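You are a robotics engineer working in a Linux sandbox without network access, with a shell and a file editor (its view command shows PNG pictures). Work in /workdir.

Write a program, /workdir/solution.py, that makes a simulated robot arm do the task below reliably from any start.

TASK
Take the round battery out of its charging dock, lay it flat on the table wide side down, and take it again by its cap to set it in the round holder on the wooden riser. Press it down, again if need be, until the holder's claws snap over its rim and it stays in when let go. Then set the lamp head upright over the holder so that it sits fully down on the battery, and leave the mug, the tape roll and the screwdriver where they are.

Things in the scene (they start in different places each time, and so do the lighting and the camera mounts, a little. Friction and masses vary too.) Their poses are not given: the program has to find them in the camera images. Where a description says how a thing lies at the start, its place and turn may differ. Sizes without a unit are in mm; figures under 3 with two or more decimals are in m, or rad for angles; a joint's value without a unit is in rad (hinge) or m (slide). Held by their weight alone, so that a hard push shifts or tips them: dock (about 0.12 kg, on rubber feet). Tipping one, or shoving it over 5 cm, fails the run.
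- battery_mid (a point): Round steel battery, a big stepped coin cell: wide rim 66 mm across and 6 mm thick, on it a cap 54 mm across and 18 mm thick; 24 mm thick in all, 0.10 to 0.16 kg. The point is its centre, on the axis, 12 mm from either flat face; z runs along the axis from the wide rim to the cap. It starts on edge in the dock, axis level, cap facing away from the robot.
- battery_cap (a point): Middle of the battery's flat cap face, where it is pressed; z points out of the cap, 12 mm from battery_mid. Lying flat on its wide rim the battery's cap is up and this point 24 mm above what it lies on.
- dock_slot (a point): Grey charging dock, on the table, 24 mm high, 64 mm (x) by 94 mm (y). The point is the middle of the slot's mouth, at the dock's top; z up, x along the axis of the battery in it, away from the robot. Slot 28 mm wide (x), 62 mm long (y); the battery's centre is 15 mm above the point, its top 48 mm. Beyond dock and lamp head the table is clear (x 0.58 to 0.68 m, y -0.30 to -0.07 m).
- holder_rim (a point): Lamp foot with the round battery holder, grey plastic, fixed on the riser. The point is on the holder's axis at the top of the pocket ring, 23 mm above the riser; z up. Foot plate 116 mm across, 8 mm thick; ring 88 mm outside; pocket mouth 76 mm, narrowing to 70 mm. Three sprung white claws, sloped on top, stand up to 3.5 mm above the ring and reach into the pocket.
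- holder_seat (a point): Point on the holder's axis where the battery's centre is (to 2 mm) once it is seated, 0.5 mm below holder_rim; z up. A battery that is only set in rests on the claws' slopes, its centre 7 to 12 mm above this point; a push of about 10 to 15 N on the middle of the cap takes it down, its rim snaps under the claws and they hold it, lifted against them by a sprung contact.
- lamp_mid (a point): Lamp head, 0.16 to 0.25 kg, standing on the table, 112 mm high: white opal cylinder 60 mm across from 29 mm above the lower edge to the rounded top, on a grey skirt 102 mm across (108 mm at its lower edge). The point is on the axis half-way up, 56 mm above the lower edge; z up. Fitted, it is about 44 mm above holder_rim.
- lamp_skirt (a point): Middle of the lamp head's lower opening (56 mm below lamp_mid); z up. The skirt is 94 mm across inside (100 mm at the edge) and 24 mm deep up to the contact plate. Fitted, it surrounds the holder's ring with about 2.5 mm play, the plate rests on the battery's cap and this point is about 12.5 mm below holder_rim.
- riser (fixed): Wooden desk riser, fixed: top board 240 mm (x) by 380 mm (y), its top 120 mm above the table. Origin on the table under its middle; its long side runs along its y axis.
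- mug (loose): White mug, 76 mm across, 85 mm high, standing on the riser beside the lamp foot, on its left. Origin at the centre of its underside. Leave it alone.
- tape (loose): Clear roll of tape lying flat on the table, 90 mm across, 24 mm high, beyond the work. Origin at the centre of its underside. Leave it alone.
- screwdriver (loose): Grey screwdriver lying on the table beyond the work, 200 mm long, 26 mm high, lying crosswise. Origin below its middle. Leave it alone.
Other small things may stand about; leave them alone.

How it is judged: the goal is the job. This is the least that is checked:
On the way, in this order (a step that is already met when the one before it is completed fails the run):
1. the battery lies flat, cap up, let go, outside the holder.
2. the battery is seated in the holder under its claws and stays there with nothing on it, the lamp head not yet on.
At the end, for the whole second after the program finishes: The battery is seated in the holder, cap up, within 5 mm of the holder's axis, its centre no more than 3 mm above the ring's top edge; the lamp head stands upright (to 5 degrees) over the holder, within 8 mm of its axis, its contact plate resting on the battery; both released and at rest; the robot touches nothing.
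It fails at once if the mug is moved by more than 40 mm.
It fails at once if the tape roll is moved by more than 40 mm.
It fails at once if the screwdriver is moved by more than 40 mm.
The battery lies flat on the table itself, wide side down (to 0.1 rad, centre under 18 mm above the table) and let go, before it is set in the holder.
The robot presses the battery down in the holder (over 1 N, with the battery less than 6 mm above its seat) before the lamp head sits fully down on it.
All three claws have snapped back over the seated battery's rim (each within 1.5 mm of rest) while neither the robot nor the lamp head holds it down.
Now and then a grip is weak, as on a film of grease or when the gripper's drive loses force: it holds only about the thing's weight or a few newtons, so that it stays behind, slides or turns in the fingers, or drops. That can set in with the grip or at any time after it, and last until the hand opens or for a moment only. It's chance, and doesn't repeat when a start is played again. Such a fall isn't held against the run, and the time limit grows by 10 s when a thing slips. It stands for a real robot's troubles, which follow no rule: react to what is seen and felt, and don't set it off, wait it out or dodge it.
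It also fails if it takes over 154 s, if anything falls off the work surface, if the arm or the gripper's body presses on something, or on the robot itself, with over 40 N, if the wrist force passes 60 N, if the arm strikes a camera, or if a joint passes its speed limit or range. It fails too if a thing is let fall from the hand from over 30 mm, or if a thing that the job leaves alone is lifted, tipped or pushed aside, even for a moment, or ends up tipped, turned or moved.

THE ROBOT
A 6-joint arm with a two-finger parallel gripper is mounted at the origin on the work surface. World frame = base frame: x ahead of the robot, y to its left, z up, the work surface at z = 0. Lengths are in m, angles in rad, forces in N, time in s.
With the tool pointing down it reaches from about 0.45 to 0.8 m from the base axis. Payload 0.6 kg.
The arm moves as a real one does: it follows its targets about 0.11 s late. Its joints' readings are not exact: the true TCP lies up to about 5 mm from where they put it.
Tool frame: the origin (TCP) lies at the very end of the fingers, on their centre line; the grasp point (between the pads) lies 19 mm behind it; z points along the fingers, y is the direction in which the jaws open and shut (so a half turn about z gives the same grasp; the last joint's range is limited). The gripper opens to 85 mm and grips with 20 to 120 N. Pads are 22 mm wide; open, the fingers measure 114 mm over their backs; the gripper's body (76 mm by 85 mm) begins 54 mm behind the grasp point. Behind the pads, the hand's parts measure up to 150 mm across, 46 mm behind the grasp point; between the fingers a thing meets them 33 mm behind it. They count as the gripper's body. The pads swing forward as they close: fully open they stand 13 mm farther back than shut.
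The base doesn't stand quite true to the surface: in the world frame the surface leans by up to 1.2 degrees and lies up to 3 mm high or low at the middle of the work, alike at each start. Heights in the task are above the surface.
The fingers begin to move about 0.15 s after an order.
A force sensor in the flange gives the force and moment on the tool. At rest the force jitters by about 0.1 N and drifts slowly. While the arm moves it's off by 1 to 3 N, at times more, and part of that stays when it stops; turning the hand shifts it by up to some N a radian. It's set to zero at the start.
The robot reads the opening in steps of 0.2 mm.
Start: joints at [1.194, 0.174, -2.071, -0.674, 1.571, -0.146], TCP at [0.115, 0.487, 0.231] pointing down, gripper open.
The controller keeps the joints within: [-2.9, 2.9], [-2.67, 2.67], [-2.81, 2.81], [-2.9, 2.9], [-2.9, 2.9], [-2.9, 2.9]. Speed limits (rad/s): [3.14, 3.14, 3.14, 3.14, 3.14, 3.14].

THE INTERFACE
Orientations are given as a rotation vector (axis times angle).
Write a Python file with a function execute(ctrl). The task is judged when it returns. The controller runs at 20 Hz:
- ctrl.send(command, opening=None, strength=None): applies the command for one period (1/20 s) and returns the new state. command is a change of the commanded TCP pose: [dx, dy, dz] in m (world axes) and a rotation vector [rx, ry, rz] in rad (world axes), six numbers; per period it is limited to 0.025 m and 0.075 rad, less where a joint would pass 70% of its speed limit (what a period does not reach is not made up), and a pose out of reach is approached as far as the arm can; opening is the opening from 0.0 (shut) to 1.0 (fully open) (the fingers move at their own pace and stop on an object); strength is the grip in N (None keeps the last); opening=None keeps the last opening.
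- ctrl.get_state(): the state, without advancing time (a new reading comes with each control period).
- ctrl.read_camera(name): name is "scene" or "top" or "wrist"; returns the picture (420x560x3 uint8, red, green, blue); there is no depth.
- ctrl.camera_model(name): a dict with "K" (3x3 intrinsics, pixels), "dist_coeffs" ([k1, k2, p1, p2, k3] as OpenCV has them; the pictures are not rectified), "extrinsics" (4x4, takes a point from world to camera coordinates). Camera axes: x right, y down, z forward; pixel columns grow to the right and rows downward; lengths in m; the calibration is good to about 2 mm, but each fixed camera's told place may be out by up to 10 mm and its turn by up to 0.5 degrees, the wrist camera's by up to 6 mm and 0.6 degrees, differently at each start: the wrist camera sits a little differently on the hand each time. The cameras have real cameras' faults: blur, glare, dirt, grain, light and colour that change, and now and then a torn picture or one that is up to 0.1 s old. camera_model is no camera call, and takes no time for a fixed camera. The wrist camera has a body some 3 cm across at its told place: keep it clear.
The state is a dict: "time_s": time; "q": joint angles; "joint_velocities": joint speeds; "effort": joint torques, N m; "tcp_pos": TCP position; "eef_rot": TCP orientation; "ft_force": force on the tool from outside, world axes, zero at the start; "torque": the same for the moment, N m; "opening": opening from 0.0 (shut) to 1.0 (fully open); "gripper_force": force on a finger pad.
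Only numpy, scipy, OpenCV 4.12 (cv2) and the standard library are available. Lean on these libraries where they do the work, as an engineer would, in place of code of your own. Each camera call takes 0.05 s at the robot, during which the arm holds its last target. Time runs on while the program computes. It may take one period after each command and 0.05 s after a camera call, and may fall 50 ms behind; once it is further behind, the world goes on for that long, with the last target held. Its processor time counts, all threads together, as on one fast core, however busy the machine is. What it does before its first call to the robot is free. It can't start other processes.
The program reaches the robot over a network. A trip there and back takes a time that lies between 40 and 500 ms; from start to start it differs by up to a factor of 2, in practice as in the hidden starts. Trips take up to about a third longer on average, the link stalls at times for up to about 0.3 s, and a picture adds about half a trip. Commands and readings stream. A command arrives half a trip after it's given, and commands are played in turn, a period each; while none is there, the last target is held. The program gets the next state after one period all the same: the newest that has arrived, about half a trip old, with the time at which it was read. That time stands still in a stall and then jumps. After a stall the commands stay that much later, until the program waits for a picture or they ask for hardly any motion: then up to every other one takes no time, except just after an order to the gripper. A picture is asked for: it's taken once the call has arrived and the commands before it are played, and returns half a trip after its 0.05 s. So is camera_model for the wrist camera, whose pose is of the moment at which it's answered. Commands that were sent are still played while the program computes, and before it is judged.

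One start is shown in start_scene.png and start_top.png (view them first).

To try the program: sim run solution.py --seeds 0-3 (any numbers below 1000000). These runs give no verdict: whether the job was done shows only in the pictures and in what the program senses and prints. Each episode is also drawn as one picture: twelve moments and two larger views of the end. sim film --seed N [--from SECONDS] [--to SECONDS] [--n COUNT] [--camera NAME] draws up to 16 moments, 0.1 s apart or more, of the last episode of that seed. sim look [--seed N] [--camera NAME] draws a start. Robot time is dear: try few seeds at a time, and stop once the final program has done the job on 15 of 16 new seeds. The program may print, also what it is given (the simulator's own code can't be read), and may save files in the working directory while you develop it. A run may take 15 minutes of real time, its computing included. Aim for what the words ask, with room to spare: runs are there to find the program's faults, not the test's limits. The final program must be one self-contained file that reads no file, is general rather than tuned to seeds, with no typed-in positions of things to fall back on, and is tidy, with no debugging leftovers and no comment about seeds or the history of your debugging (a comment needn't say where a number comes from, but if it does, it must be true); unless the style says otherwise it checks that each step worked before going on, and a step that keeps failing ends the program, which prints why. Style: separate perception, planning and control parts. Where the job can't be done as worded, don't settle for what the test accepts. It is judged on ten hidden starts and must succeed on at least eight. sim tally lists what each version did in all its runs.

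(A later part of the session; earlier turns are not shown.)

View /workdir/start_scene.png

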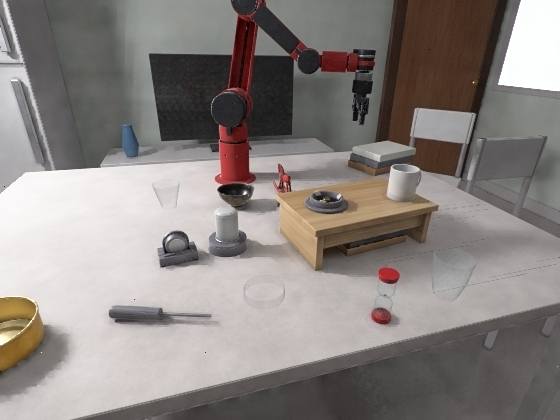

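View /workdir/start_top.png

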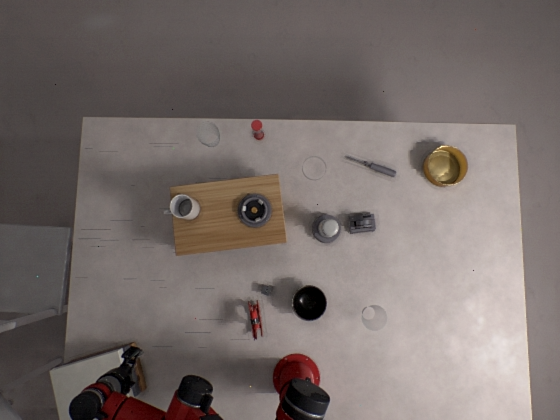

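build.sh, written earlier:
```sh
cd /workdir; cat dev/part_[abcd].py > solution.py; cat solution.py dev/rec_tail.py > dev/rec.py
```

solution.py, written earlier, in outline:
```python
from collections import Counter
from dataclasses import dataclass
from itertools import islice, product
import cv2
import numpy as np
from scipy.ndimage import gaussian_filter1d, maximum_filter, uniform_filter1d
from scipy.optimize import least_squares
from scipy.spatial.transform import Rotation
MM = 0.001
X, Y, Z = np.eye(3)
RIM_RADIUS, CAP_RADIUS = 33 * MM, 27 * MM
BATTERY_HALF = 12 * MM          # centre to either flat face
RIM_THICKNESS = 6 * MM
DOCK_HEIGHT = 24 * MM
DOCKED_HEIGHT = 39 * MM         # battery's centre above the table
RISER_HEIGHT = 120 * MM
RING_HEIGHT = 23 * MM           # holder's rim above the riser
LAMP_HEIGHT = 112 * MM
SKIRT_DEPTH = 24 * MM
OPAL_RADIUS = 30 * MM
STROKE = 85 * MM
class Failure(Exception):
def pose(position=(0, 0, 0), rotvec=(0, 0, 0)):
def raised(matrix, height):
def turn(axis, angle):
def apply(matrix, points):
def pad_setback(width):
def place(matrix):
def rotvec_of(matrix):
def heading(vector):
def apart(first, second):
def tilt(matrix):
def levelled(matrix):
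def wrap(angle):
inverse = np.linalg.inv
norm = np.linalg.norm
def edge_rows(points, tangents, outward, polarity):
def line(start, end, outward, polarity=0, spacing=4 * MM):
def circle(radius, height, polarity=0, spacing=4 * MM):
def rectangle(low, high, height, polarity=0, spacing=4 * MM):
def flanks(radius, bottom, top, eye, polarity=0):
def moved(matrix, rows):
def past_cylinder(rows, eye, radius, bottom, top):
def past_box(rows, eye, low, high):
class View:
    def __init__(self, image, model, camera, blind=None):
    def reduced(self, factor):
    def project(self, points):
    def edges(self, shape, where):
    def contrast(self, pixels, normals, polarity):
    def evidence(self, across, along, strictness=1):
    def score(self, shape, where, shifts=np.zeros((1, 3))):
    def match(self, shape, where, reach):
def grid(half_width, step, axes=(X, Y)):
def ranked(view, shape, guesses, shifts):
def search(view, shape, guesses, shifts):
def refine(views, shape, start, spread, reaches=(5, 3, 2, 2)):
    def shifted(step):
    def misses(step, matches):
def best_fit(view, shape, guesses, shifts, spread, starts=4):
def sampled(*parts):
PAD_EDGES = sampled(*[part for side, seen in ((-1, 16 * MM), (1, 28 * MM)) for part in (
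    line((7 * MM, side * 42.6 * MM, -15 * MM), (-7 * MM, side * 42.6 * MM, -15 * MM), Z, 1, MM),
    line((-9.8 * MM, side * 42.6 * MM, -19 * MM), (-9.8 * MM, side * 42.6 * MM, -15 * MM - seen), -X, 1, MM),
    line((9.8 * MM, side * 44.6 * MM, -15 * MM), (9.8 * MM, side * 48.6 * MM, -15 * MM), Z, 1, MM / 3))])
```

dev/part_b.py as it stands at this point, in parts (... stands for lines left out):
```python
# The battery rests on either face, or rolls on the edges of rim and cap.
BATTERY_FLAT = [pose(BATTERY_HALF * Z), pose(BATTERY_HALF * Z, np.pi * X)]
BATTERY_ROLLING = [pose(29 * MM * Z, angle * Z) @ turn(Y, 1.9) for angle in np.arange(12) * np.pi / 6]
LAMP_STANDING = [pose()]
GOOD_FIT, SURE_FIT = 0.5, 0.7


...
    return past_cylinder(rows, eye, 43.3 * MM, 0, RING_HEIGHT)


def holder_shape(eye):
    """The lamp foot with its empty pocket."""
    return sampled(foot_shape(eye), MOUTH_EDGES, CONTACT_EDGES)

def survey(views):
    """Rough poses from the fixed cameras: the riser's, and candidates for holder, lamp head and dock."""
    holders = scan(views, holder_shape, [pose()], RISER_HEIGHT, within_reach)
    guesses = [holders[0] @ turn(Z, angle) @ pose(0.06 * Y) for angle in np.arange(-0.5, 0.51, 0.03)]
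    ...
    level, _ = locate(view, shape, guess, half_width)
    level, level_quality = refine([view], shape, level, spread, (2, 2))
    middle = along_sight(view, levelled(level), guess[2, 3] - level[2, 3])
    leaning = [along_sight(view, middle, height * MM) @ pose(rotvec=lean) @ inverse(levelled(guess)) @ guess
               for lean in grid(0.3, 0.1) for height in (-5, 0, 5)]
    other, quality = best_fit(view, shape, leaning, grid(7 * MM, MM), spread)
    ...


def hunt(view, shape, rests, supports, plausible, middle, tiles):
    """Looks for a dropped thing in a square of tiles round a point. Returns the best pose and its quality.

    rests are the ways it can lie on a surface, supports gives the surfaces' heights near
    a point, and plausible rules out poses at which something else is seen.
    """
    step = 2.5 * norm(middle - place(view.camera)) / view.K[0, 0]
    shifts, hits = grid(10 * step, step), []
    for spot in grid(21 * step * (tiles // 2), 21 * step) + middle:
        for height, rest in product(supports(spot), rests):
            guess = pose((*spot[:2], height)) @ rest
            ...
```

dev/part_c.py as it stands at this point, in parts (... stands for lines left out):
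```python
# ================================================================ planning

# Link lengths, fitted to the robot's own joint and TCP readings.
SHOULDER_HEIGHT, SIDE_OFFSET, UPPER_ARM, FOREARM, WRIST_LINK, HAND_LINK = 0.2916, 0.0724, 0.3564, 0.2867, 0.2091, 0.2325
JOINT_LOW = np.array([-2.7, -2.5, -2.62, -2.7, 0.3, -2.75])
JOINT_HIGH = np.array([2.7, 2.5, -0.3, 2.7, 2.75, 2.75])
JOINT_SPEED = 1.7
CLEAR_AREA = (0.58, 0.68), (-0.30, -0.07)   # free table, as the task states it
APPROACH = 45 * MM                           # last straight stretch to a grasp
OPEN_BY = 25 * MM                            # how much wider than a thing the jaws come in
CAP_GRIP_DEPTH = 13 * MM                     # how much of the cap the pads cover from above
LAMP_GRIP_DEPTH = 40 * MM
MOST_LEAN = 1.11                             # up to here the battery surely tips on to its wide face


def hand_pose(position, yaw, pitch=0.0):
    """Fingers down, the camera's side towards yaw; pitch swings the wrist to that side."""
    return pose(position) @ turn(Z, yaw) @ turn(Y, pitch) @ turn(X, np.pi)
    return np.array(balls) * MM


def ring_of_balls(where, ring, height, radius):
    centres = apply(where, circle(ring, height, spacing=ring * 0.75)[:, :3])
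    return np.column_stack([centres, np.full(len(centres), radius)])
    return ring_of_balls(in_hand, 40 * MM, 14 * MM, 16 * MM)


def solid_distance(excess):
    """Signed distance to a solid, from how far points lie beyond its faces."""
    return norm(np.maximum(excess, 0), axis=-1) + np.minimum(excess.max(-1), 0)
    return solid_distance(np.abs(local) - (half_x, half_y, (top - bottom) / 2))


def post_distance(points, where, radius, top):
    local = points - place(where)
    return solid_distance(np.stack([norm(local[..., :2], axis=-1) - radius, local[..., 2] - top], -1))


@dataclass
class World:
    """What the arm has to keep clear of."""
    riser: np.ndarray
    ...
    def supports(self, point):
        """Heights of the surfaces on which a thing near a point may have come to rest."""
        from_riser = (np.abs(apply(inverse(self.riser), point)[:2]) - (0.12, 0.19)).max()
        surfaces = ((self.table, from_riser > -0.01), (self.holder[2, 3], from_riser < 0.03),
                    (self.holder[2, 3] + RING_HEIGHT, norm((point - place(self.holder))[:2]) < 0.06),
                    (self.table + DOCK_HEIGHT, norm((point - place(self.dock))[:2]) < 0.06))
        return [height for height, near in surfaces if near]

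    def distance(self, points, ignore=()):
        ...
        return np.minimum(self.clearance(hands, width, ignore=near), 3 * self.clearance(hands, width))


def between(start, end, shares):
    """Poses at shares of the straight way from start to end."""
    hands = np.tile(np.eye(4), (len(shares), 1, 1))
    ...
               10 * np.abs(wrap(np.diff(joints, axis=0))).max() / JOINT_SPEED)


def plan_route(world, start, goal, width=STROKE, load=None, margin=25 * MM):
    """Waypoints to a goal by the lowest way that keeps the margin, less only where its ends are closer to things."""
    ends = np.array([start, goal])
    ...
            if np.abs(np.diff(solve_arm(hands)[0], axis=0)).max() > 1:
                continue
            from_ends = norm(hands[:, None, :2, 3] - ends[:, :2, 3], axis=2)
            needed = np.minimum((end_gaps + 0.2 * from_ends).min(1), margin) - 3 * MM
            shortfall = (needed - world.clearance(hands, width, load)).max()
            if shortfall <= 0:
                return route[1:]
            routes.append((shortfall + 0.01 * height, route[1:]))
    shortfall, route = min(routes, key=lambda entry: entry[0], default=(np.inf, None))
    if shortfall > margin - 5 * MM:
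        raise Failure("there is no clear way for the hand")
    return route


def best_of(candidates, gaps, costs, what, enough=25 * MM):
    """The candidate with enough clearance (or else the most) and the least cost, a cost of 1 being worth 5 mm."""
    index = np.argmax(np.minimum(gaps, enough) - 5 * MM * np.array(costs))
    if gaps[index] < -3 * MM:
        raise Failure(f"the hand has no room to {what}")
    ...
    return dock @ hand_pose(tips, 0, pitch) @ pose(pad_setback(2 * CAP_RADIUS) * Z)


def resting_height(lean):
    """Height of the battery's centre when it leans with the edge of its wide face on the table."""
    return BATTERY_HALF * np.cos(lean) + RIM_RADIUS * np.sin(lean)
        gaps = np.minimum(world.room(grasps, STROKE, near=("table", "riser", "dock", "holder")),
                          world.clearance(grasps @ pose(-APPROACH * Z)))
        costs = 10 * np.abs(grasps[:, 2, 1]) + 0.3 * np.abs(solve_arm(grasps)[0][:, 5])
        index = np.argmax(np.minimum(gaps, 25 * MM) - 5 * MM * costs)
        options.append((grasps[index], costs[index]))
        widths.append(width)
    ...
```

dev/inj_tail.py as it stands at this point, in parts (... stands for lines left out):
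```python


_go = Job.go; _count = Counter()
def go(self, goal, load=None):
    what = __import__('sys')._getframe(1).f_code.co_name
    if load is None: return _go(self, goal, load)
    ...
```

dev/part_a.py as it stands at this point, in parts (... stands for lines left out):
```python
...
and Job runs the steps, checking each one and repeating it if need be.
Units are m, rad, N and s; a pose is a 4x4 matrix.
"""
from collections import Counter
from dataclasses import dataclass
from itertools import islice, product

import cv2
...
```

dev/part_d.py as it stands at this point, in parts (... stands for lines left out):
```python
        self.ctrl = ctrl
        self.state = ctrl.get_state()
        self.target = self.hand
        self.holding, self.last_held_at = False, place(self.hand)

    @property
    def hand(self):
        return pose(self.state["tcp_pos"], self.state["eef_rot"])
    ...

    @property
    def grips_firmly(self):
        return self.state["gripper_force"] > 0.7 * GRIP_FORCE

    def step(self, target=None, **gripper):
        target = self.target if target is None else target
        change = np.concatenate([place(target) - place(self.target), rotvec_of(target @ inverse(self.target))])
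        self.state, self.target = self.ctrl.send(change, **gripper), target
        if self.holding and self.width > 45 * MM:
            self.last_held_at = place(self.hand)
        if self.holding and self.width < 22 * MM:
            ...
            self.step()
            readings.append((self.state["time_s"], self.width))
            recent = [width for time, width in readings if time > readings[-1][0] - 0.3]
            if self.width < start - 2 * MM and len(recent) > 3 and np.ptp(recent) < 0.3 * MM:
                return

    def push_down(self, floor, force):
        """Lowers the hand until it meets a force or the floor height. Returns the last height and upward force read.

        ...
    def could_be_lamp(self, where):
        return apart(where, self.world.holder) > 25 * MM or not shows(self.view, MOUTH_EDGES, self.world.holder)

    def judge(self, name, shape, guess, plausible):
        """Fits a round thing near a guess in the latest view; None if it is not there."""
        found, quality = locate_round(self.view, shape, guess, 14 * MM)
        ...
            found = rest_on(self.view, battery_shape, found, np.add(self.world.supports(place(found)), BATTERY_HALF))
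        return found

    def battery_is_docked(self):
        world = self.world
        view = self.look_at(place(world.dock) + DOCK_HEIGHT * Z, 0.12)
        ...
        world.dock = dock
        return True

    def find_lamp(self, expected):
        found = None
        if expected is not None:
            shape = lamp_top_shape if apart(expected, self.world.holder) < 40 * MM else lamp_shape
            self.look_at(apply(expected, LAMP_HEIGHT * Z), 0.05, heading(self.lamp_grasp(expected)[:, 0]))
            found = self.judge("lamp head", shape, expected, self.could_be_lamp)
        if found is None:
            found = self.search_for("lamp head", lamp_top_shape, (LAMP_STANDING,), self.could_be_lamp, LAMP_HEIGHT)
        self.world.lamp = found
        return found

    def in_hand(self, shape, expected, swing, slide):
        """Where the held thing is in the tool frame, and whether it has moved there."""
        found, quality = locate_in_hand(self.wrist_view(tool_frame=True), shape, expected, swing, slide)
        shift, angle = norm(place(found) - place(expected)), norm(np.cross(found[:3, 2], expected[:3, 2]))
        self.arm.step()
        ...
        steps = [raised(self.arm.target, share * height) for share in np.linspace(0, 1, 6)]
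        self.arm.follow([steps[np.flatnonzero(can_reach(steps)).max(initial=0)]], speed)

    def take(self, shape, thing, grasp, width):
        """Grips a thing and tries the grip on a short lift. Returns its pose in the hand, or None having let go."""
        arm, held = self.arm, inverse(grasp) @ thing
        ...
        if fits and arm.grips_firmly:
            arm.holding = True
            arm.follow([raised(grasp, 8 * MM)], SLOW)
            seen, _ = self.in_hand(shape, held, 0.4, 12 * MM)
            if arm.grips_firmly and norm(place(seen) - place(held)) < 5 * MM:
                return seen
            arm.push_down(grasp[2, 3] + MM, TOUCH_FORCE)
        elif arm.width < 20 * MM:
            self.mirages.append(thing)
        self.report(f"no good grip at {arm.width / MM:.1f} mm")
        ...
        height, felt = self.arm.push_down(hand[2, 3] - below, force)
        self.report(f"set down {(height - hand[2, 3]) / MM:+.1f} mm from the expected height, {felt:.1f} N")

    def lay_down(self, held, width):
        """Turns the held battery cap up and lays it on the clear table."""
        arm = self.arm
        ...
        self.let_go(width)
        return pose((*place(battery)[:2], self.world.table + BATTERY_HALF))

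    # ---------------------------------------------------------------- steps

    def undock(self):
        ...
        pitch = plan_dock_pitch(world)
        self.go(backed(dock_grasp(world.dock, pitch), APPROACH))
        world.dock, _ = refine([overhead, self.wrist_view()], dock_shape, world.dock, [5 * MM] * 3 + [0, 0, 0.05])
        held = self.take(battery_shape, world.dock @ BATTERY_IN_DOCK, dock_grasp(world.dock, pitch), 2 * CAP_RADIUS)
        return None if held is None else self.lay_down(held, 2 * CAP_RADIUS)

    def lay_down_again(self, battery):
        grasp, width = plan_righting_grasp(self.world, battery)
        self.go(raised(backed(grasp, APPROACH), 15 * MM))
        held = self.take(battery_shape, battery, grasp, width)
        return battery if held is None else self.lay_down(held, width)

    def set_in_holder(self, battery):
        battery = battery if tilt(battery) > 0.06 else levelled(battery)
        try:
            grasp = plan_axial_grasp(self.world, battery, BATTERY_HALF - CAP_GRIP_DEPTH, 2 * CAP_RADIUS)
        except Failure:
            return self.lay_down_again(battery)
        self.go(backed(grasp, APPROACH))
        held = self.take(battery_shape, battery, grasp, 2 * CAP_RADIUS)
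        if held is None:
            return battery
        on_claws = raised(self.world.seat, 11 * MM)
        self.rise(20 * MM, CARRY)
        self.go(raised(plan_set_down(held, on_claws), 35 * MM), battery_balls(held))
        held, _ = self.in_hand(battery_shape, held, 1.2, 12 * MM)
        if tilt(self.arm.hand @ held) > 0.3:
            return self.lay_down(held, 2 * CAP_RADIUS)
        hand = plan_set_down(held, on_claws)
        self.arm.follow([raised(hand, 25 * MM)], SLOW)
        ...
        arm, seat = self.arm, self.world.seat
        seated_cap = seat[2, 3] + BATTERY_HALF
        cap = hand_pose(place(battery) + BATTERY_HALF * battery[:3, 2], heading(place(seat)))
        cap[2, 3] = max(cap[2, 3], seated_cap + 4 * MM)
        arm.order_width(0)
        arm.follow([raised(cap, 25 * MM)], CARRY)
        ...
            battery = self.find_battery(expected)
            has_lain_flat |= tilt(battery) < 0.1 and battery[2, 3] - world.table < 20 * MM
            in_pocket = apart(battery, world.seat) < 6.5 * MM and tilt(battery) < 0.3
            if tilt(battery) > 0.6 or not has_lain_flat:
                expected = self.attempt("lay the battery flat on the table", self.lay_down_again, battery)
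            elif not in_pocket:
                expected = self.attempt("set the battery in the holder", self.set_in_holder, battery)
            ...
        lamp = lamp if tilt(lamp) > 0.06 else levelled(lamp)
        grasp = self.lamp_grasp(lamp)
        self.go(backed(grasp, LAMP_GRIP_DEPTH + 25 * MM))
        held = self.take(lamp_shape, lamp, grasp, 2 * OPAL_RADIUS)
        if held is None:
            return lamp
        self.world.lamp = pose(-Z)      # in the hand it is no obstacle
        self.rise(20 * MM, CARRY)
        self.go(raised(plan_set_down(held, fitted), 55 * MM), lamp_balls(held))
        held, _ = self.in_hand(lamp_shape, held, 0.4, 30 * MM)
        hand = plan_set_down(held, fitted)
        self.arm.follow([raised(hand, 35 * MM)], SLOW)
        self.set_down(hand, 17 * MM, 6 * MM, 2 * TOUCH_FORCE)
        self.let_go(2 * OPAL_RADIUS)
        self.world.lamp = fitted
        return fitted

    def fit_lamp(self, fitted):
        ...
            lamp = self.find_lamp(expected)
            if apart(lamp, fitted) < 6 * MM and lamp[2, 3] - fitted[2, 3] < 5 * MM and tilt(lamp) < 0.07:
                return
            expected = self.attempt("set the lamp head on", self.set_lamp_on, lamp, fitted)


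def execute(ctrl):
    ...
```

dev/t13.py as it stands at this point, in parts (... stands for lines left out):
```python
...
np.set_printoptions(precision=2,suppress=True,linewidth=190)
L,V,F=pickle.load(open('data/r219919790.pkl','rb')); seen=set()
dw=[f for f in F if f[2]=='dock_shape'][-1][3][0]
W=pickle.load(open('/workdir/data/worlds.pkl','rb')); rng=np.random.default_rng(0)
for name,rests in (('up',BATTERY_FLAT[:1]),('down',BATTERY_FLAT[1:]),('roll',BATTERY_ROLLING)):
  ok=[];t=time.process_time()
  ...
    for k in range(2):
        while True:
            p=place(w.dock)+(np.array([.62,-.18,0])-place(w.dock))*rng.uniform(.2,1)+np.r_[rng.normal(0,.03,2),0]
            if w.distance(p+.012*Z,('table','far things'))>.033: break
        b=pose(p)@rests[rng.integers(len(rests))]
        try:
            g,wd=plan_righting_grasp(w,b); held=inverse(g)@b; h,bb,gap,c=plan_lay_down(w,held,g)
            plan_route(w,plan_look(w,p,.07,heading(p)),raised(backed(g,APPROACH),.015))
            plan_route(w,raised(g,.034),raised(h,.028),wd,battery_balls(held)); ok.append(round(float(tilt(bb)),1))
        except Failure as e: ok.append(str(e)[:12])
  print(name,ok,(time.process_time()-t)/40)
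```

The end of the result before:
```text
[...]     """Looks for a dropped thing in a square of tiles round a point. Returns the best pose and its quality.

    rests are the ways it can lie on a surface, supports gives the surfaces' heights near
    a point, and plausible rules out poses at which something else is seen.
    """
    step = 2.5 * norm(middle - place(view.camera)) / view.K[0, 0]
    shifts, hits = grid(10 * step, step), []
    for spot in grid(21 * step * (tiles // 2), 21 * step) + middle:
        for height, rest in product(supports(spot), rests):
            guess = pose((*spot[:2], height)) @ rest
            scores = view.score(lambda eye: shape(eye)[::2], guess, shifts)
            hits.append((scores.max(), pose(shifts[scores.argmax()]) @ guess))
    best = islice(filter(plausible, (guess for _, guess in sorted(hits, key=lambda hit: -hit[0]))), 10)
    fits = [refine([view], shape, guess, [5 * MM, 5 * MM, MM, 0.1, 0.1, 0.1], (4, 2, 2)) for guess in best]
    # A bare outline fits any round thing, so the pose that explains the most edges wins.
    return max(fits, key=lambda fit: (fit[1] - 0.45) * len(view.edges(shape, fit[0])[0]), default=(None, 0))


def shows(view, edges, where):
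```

```bash
cd /workdir; python3 - <<'E'
def rep(a,b):
    global s
    assert s.count(a)==1,(s.count(a),a)
    s=s.replace(a,b)
def cut(a,b,new):
    global s
    i=s.index(a); j=s.index(b,i) if b else len(s)
    s=s[:i]+new+s[j:]

s=open('dev/part_b.py').read()
rep("LAMP_STANDING = [pose()]\n","""# The lamp head stands, or lies on the edges of its skirt and its top.
LAMP_STANDING = [pose()]
LAMP_LYING = [pose(52.6 * MM * Z, angle * Z) @ turn(Y, 1.8) for angle in np.arange(30) * np.pi / 15]
""")
rep("@ pose(rotvec=lean) @ inverse(levelled(guess)) @ guess","@ inverse(levelled(guess)) @ guess @ pose(rotvec=lean)")
rep('''    shifts, hits = grid(10 * step, step), []
    for spot in grid(21 * step * (tiles // 2), 21 * step) + middle:''','''    shifts, hits = grid(25 * MM, step), []
    for spot in grid(50 * MM * (tiles // 2), 50 * MM) + middle:''')
rep("in a square of tiles round","in a square of 50 mm tiles round")
open('dev/part_b.py','w').write(s)

s=open('dev/part_c.py').read()
rep("MOST_LEAN = 1.11                             # up to here the battery surely tips on to its wide face\n","")
rep('''SHOULDER_HEIGHT, SIDE_OFFSET, UPPER_ARM, FOREARM, WRIST_LINK, HAND_LINK = 0.2916, 0.0724, 0.3564, 0.2867, 0.2091, 0.2325
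''','''SHOULDER_HEIGHT, SIDE_OFFSET = 0.2916, 0.0724
UPPER_ARM, FOREARM, WRIST_LINK, HAND_LINK = 0.3564, 0.2867, 0.2091, 0.2325
''')
cut("def ring_of_balls","def solid_distance",'''def ring_of_balls(ring, height, radius):
    centres = circle(ring, height, spacing=ring * 0.75)[:, :3]
    return np.column_stack([centres, np.full(len(centres), radius)])


def cap_grip(slant):
    """Across the cap, with the pads' lowest corners clear of the rim."""
    tips = np.sin(slant) * np.array([-8 * MM, 0, 11 * MM]) - 2.5 * MM * Z
    return hand_pose(tips, 0, slant) @ pose(pad_setback(2 * CAP_RADIUS) * Z), 2 * CAP_RADIUS


def side_grip(slant, height, radius):
    """Across a cylinder, with the pads' tips a little past its axis."""
    return hand_pose(height * Z, 0, slant) @ pose((7 * MM + pad_setback(2 * radius)) * Z), 2 * radius


@dataclass(frozen=True)
class Round:
    """How a round thing is found, held and put down."""
    name: str
    shape: Callable
    rests: tuple            # groups of ways in which it may lie, the likeliest first
    coarseness: int         # by how much pictures are reduced to hunt for it
    height: float           # of its top above its origin
    base: float             # depth of its base below its origin
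    radius: float           # of its base
    balls: np.ndarray       # that cover it
    grips: list             # hand poses in its frame, with their widths
    most_slant: float       # of the hand when it stands on the table
    most_lean: float        # from which it surely tips on to its base

    def load(self, held):
        return np.column_stack([apply(held, self.balls[:, :3]), self.balls[:, 3]])

    def resting_height(self, lean):
        """Height of its origin when it leans with the edge of its base on the table."""
        return self.base * np.cos(lean) + self.radius * np.sin(lean)

    def summit(self, where):
        """A point over its middle, about as high as it reaches."""
        return apply(where, self.height / 2 * Z) + self.height / 2 * Z


BATTERY = Round("battery", battery_shape, (BATTERY_FLAT, BATTERY_ROLLING), coarseness=1, height=0,
                base=BATTERY_HALF, radius=RIM_RADIUS, balls=ring_of_balls(21 * MM, 0, 14 * MM),
                grips=[cap_grip(slant) for slant in (0, 0.4, 0.8, 1.15)]
                + [side_grip(slant, -9 * MM, RIM_RADIUS) for slant in (1.6, 1.85, 2.05, 2.2)],
                most_slant=1.25, most_lean=1.11)
LAMP = Round("lamp head", lamp_shape, (LAMP_STANDING, LAMP_LYING), coarseness=3, height=LAMP_HEIGHT,
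             base=0, radius=54 * MM, balls=np.vstack([ring_of_balls(40 * MM, 14 * MM, 16 * MM), (0, 0, 0.085, 0.032)]),
             grips=[side_grip(slant, 84 * MM, OPAL_RADIUS) for slant in (1.15, 1.35, 1.55)],
             most_slant=1.6, most_lean=0.31)


''')
cut("def post_distance","@dataclass\nclass World",'''def post_distance(points, where, radius, top):
    local = apply(inverse(where), points)
    return solid_distance(np.stack([norm(local[..., :2], axis=-1) - radius, np.abs(local[..., 2] - top / 2) - top / 2], -1))


''')
rep('''        surfaces = ((self.table, from_riser > -0.01), (self.holder[2, 3], from_riser < 0.03),
                    (self.holder[2, 3] + RING_HEIGHT, norm((point - place(self.holder))[:2]) < 0.06),
                    (self.table + DOCK_HEIGHT, norm((point - place(self.dock))[:2]) < 0.06))
''','''        from_holder, from_dock = apart(pose(point), self.holder), apart(pose(point), self.dock)
        surfaces = ((self.table, from_riser > -0.01), (self.holder[2, 3], from_riser < 0.03),
                    (self.holder[2, 3] + RING_HEIGHT, from_holder < 0.06),
                    (self.seat[2, 3] - BATTERY_HALF, from_holder < 0.04), (self.table + DOCK_HEIGHT, from_dock < 0.06))
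''')
cut("def resting_height(lean)",None,'''def plan_put_down(world, kind, held, start):
    """Where on the clear table, and from which side, to put a held thing on its base.

    Where the hand needs the room the thing leans, and tips flat from its edge when let go.
    Returns the hand's pose, the clearance and the cost.
    """
    (x0, x1), (y0, y1) = CLEAR_AREA
    spots = np.array(list(product(np.linspace(x0 + 0.02, x1 - 0.03, 3), np.linspace(y0 + 0.02, y1 - 0.02, 5),
                                  [world.table])))
    # The open hand must fit round the thing when it comes back from above.
    spot_gaps = np.minimum(world.distance(spots + 0.06 * Z, ("table", "far things")) - 55 * MM,
                           world.distance(spots + 0.01 * Z, ("table", "far things")) - kind.radius - 7 * MM)
    to_wrist = -held[2, :3]
    leans = max(np.arccos(np.clip(to_wrist[2], -1, 1)) - kind.most_slant, 0) + np.array([0, 0.15, 0.3, 0.45])
    leans = leans[leans <= kind.most_lean]
    if len(leans) == 0:
        raise Failure(f"the {kind.name} has turned over in the hand")
    hands, costs = [], []
    for lean, yaw in product(leans, np.arange(-np.pi, np.pi, np.pi / 8)):
        leaning = pose(kind.resting_height(lean) * Z, yaw * Z) @ turn(Y, -lean) @ turn(Z, -heading(to_wrist))
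        hand = leaning @ inverse(held)
        at_spots = np.tile(hand, (len(spots), 1, 1))
        at_spots[:, :3, 3] += spots
        hands.append(at_spots)
        costs.append(0.5 * norm(rotvec_of(hand @ inverse(start))) + 3 * norm(spots - place(start), axis=1) + 8 * lean)
    hands, costs = np.vstack(hands), np.concatenate(costs)
    gaps = np.min([world.room(hands, near=("table",)), world.clearance(hands @ pose(-APPROACH * Z)),
                   np.resize(spot_gaps, len(hands))], axis=0)
    index = best_of(np.arange(len(hands)), gaps, costs, f"put the {kind.name} down")
    return hands[index], gaps[index], costs[index]


def choose_grasp(world, kind, thing, options, ignore=()):
    """The index of the option (grasp, cost) that best lets a thing be taken and then put down on its base."""
    usable, gaps, costs = [], [], []
    for index, (grasp, cost) in enumerate(options):
        gap = world.room([grasp, backed(grasp, APPROACH), raised(grasp, 30 * MM)], ("table",), ignore).min()
        if gap > 0:
            try:
                _, put_gap, put_cost = plan_put_down(world, kind, inverse(grasp) @ thing, grasp)
            except Failure:
                continue
            usable.append(index)
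            gaps.append(min(gap, put_gap))
            costs.append(cost + put_cost)
    if not usable:
        raise Failure(f"the hand has no room to take the {kind.name} and put it down")
    return best_of(usable, np.array(gaps), costs, f"take the {kind.name} and put it down")


def plan_dock_pitch(world):
    """How to share the battery's quarter turn between the hand's slant at the dock and at the table."""
    pitches = np.radians([10, 17, 24, 31, 38, 45])
    options = [(dock_grasp(world.dock, pitch), 2 * abs(pitch - np.radians(42))) for pitch in pitches]
    return pitches[choose_grasp(world, BATTERY, world.dock @ BATTERY_IN_DOCK, options, ignore=("dock",))]


def plan_righting_grasp(world, kind, thing):
    """A grasp, and its width, from which a dropped thing can be put on its base however it lies."""
    options, widths = [], []
    for (grip, width), flip in product(kind.grips, (0, np.pi)):
        grasps = np.array([thing @ turn(Z, angle) @ grip @ turn(Z, flip) for angle in np.arange(36) * np.pi / 18])
        gaps = np.minimum(world.room(grasps, near=("table", "riser", "dock", "holder")),
                          world.clearance(grasps @ pose(-APPROACH * Z)))
        costs = 10 * np.abs(grasps[:, 2, 1]) + 0.3 * np.abs(solve_arm(grasps)[0][:, 5])
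        index = np.argmax(np.minimum(gaps, 25 * MM) - 5 * MM * costs)
        options.append((grasps[index], costs[index]))
        widths.append(width)
    index = choose_grasp(world, kind, thing, options)
    return options[index][0], widths[index]
''')
cut("    def room(","def between",'''    def room(self, hands, near, ignore=()):
        """Clearance for poses that are meant to come near the things named, whose gaps count threefold."""
        return np.minimum(self.clearance(hands, ignore=near + ignore), 3 * self.clearance(hands, ignore=ignore))


''')
rep("def best_of(candidates, gaps, costs, what, enough=25 * MM):","def best_of(candidates, gaps, costs, what):")
s=s.replace("np.minimum(gaps, enough)","np.minimum(gaps, MARGIN)").replace("np.minimum(gaps, 25 * MM)","np.minimum(gaps, MARGIN)")
s=s.replace("load=None, margin=25 * MM)","load=None)").replace("min(1), margin)","min(1), MARGIN)").replace("shortfall > margin","shortfall > MARGIN")
rep("APPROACH = 45","MARGIN = 25 * MM                             # clearance that is enough\nAPPROACH = 45")
rep("def hand_pose(","NOWHERE = pose(-Z)                           # for an obstacle that is in the hand\n\n\ndef hand_pose(")
rep("LAMP_GRIP_DEPTH = 40 * MM\n\n\n","LAMP_GRIP_DEPTH = 40 * MM\n")
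rep("CLEAR_AREA = (0.58, 0.68), (-0.30, -0.07)   #","CLEAR_AREA = (0.58, 0.68), (-0.30, -0.07)    #")
open('dev/part_c.py','w').write(s)

s=open('dev/part_a.py').read()
rep("from collections import Counter\n","from collections import Counter\nfrom collections.abc import Callable\n")
rep("from dataclasses import dataclass","from dataclasses import dataclass, replace")
open('dev/part_a.py','w').write(s)

s=open('dev/part_d.py').read()
rep('''        self.holding, self.last_held_at = False, place(self.hand)
''','''        self.holding, self.last_held_at = False, place(self.hand)
        self.least_grip = 0.0       # lowest pad force since the jaws came to rest
''')
rep('''        return self.state["gripper_force"] > 0.7 * GRIP_FORCE''','''        return self.least_grip > 0.7 * GRIP_FORCE''')
rep('''        if self.holding and self.width > 45 * MM:''','''        self.least_grip = min(self.least_grip, self.state["gripper_force"])
        if self.holding and self.width > 45 * MM:''')
rep('''np.ptp(recent) < 0.3 * MM:
                return
''','''np.ptp(recent) < 0.3 * MM:
                break
        self.least_grip = self.state["gripper_force"]
''')
cut("    def judge(","    def battery_is_docked",'''    def judge(self, kind, guess, plausible):
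        """Fits a round thing near a guess in the latest view; None if it is not there."""
        on_holder = kind is LAMP and apart(guess, self.world.holder) < 40 * MM
        found, quality = locate_round(self.view, lamp_top_shape if on_holder else kind.shape, guess, 14 * MM)
        self.report(f"{kind.name} at {np.round(place(found), 3)}, tilt {tilt(found):.2f}, fit {quality:.2f}")
        return found if quality > GOOD_FIT and plausible(found) else None

    def search_for(self, kind, plausible):
        """Finds a dropped thing: where it left the hand first, then all over the work."""
        world = self.world
        spots = [self.arm.last_held_at.copy(), np.append(np.mean(CLEAR_AREA, axis=1), 0), place(world.dock),
                 (place(world.dock) + place(world.holder)) / 2, place(world.holder)]
        for spot in spots:
            spot[2] = world.supports(spot)[0]
            wide = self.look_at(spot, 0.2 + kind.height)
            for rests in kind.rests:
                self.view = wide
                guess, quality = hunt(wide.reduced(kind.coarseness), kind.shape, rests, world.supports,
                                      plausible, spot, 9)
                if quality < GOOD_FIT - 0.05:
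                    continue
                close = self.look_at(kind.summit(guess), 0.07, heading(place(guess)) - 0.6)
                guess, quality = hunt(close.reduced(kind.coarseness), kind.shape, sum(kind.rests, []),
                                      world.supports, plausible, place(guess), 1)
                found = self.judge(kind, guess, plausible) if quality > GOOD_FIT + 0.05 else None
                if found is not None:
                    return found
        raise Failure(f"the {kind.name} is lost")

    def find_battery(self, expected):
        found = None
        if expected is not None:
            self.look_at(place(expected), 0.07)
            found = self.judge(BATTERY, expected, self.could_be_battery)
        if found is None:
            found = self.search_for(BATTERY, self.could_be_battery)
        if np.sin(tilt(found)) < 0.1:
            found = rest_on(self.view, battery_shape, found, np.add(self.world.supports(place(found)), BATTERY_HALF))
        return found

''')
cut("    def find_lamp(","    def in_hand",'''    def find_lamp(self, expected):
        found = None
        if expected is not None:
            # From the side on which it will be gripped, so that the camera's errors cancel on the holder.
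            yaw = heading(self.lamp_grasp(expected)[:, 0]) if tilt(expected) < TOPPLED else None
            self.look_at(LAMP.summit(expected), 0.05, yaw)
            found = self.judge(LAMP, expected, self.could_be_lamp)
        self.world.lamp = self.search_for(LAMP, self.could_be_lamp) if found is None else found
        return self.world.lamp

''')
rep("def in_hand(self, shape, expected, swing, slide):","def in_hand(self, kind, expected, swing, slide):")
rep("tool_frame=True), shape, expected","tool_frame=True), kind.shape, expected")
rep("def take(self, shape, thing, grasp, width):","def take(self, kind, thing, grasp, width):")
rep("self.in_hand(shape, held, 0.4, 12 * MM)","self.in_hand(kind, held, 0.4, 12 * MM)")
rep('''< 5 * MM:
                return seen
''','''< 5 * MM:
                if kind is LAMP:
                    self.world.lamp = NOWHERE
                return seen
''')
cut("    def lay_down(self","    # ---------------------------------------------------------------- steps",'''    def put_down(self, kind, held, width):
        """Turns the held thing base down and puts it on the clear table. Returns where it should then be."""
        self.rise(26 * MM, SLOW)
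        for _ in range(3):
            hand, _, _ = plan_put_down(self.world, kind, held, self.arm.target)
            self.go(raised(hand, 28 * MM), kind.load(held))
            held, has_moved = self.in_hand(kind, held, 1.6, 12 * MM)
            if not has_moved:
                break
        thing = hand @ held
        self.set_down(raised(hand, self.world.table + kind.resting_height(tilt(thing)) - thing[2, 3]), 6 * MM, 10 * MM)
        self.let_go(width)
        return pose((*place(thing)[:2], self.world.table + kind.base))

''')
rep("self.take(battery_shape, world.dock","self.take(BATTERY, world.dock")
rep("None if held is None else self.lay_down(held,","None if held is None else self.put_down(BATTERY, held,")
cut("    def lay_down_again","    def set_in_holder",'''    def set_right(self, kind, thing):
        world = replace(self.world, lamp=NOWHERE) if kind is LAMP else self.world
        grasp, width = plan_righting_grasp(world, kind, thing)
        self.go(raised(backed(grasp, APPROACH + kind.height / 5), 15 * MM))
        held = self.take(kind, thing, grasp, width)
        return thing if held is None else self.put_down(kind, held, width)

''')
rep("return self.lay_down_again(battery)","return self.set_right(BATTERY, battery)")
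rep("self.take(battery_shape, battery, grasp, 2","self.take(BATTERY, battery, grasp, 2")
rep("battery_balls(held)","BATTERY.load(held)")
rep("self.in_hand(battery_shape, held, 1.2","self.in_hand(BATTERY, held, 1.2")
rep("return self.lay_down(held, 2","return self.put_down(BATTERY, held, 2")
rep("seated_cap + 4 * MM)","seated_cap + 11 * MM)")
rep("tilt(battery) > 0.6 or","tilt(battery) > TOPPLED or")
rep("self.lay_down_again, battery)","self.set_right, BATTERY, battery)")
rep("self.take(lamp_shape, lamp","self.take(LAMP, lamp")
rep("        self.world.lamp = pose(-Z)      # in the hand it is no obstacle\n","")
rep("lamp_balls(held)","LAMP.load(held)")
rep("self.in_hand(lamp_shape, held","self.in_hand(LAMP, held")
rep("        self.world.lamp = fitted\n","")
rep('''            # From the side on''','''            self.world.lamp = expected
            # From the side on''')
rep('''            expected = self.attempt("set the lamp head on", self.set_lamp_on, lamp, fitted)
''','''            if tilt(lamp) > TOPPLED:
                expected = self.attempt("stand the lamp head up", self.set_right, LAMP, lamp)
            else:
                expected = self.attempt("set the lamp head on", self.set_lamp_on, lamp, fitted)
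''')
rep("TRIES = 5\n","TRIES = 5\nTOPPLED = 0.6               # tilt from which a thing cannot be taken along its axis\n")
open('dev/part_d.py','w').write(s)
s=open('dev/inj_tail.py').read()
open('dev/inj_tail.py','w').write(s)
E
sh dev/build.sh; cat > dev/t13.py <<'E'
import sys,glob; sys.path.insert(0,'/workdir')
from solution import *
import pickle,time
np.set_printoptions(precision=2,suppress=True,linewidth=190)
W=pickle.load(open('/workdir/data/worlds.pkl','rb')); rng=np.random.default_rng(0)
print([round(np.degrees(plan_dock_pitch(World(*w)))) for w in W])
for name,kind,rests in (('down',BATTERY,BATTERY_FLAT[1:]),('roll',BATTERY,BATTERY_ROLLING),('lamp',LAMP,LAMP_LYING)):
  ok=[];t=time.process_time()
  for w in W:
    w=World(*w)
    if kind is LAMP: w.lamp=NOWHERE
    while True:
        p=place(w.dock)+(np.array([.62,-.1,0])-place(w.dock))*rng.uniform(.2,1)+np.r_[rng.normal(0,.03,2),0]
        b=pose(p)@rests[rng.integers(len(rests))]; L=kind.load(b)
        if (w.distance(L[:,:3],('table','far things'))>L[:,3]).all(): break
    try:
        g,wd=plan_righting_grasp(w,kind,b); held=inverse(g)@b; h,gap,c=plan_put_down(w,kind,held,g)
        plan_route(w,raised(g,.034),raised(h,.028),wd,kind.load(held))
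        if kind is LAMP: w.lamp=b
        plan_route(w,plan_look(w,kind.summit(b),.07,heading(p)),raised(backed(g,APPROACH+kind.height/5),.015)); ok.append(round(float(tilt(h@held)),1))
    except Failure as e: ok.append(str(e)[:12])
  print(name,ok,(time.process_time()-t)/20)
# toppled lamp in the recorded search views
L,V,F=pickle.load(open('data/r220306305.pkl','rb')); seen=set(); w=World(*W[15])
w.holder=[f for f in F if f[2]=='holder_shape'][0][3][0]; w.riser[2,3]=w.holder[2,3]
for t,a,n,_ in F:
    if t<84 or t in seen: continue
    seen.add(t); v=View(*a); c=v.camera; d=c[:3,2]; mid=place(c)-d*c[2,3]/d[2]; t0=time.process_time()
    pl=lambda x:apart(x,w.holder)>.025
    o=[]
    for rests in LAMP.rests:
        g,q=hunt(v.reduced(3),lamp_shape,rests,w.supports,pl,mid,9); o+=[place(g),g[:3,2],round(q,2)]
    g,q=locate_round(v,lamp_shape,g,.014)
    print(round(t),place(c),*o,'|',place(g)*1e3,g[:3,2],round(q,2),round(time.process_time()-t0,1))
E
OMP_NUM_THREADS=1 python3 dev/t13.py
```

```text
[45, 45, 45, 45, 45, 45, 45, 45, 45, 17, 45, 45, 45, 45, 17, 45, 45, 45, 38, 31]
down [1.0, 1.0, 0.9, 1.1, 1.1, 1.1, 1.0, 1.1, 1.0, 'the hand has', 1.0, 1.0, 'the hand has', 1.1, 1.1, 1.0, 1.1, 1.0, 1.0, 1.0] 0.21754876345000002
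roll [0.7, 0.5, 0.6, 0.3, 0.0, 0.5, 0.0, 0.0, 0.0, 0.8, 0.0, 0.3, 0.0, 0.5, 0.8, 0.3, 0.6, 0.5, 0.0, 0.5] 0.5203469838499999
lamp ['there is no ', 0.0, 0.0, 0.0, 0.0, 0.0, 0.0, 0.2, 0.0, 0.0, 0.0, 0.3, 0.3, 0.3, 0.0, 0.3, 0.3, 0.3, 0.0, 0.0] 0.26074058795
86 [0.6  0.1  0.58] [ 0.55 -0.02 -0.  ] [ 0.15 -0.04  0.99] 0.54 [ 0.27 -0.04  0.06] [-0.81 -0.35 -0.47] 0.85 | [286.81 -35.2   83.  ] [-0.81 -0.37 -0.45] 0.55 1.7
88 [ 0.69 -0.2   0.45] [0.29 0.   0.  ] [ 0.45 -0.42  0.79] 0.51 [ 0.33 -0.02  0.05] [-0.82  0.01 -0.57] 0.8 | [327.4  -24.89  60.93] [-0.75  0.02 -0.67] 0.69 1.5
91 [0.67 0.04 0.44] [0.56 0.14 0.15] [ 0.14 -0.05  0.99] 0.6 [0.56 0.01 0.05] [-0.31 -0.91 -0.27] 0.74 | [562.49  10.44  63.76] [-0.32 -0.91 -0.26] 0.77 1.7
93 [ 0.47 -0.19  0.45] [0.31 0.   0.  ] [ 0.19 -0.18  0.96] 0.54 [ 0.27 -0.04  0.05] [-0.52  0.63 -0.58] 0.93 | [272.75 -46.9   58.89] [-0.54  0.63 -0.56] 0.83 1.5
96 [0.2  0.07 0.36] [ 0.27 -0.07  0.  ] [-0.13  0.25  0.96] 0.75 [ 0.27 -0.05  0.05] [ 0.02 -0.61 -0.79] 0.92 | [266.   -44.86  60.11] [ 0.32 -0.47 -0.82] 0.78 1.4
99 [ 0.54 -0.01  0.45] [0.55 0.12 0.12] [-0.02 -0.06  1.  ] 0.42 [0.56 0.01 0.05] [-0.31 -0.91 -0.27] 0.76 | [562.24   7.18  58.27] [-0.32 -0.91 -0.26] 0.73 1.7
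101 [0.6  0.18 0.58] [ 0.55 -0.02  0.  ] [0.03 0.22 0.97] 0.6 [ 0.26 -0.04  0.05] [-0.77 -0.46 -0.44] 0.79 | [265.74 -49.71  46.52] [-0.46 -0.56 -0.69] 0.55 1.6
```

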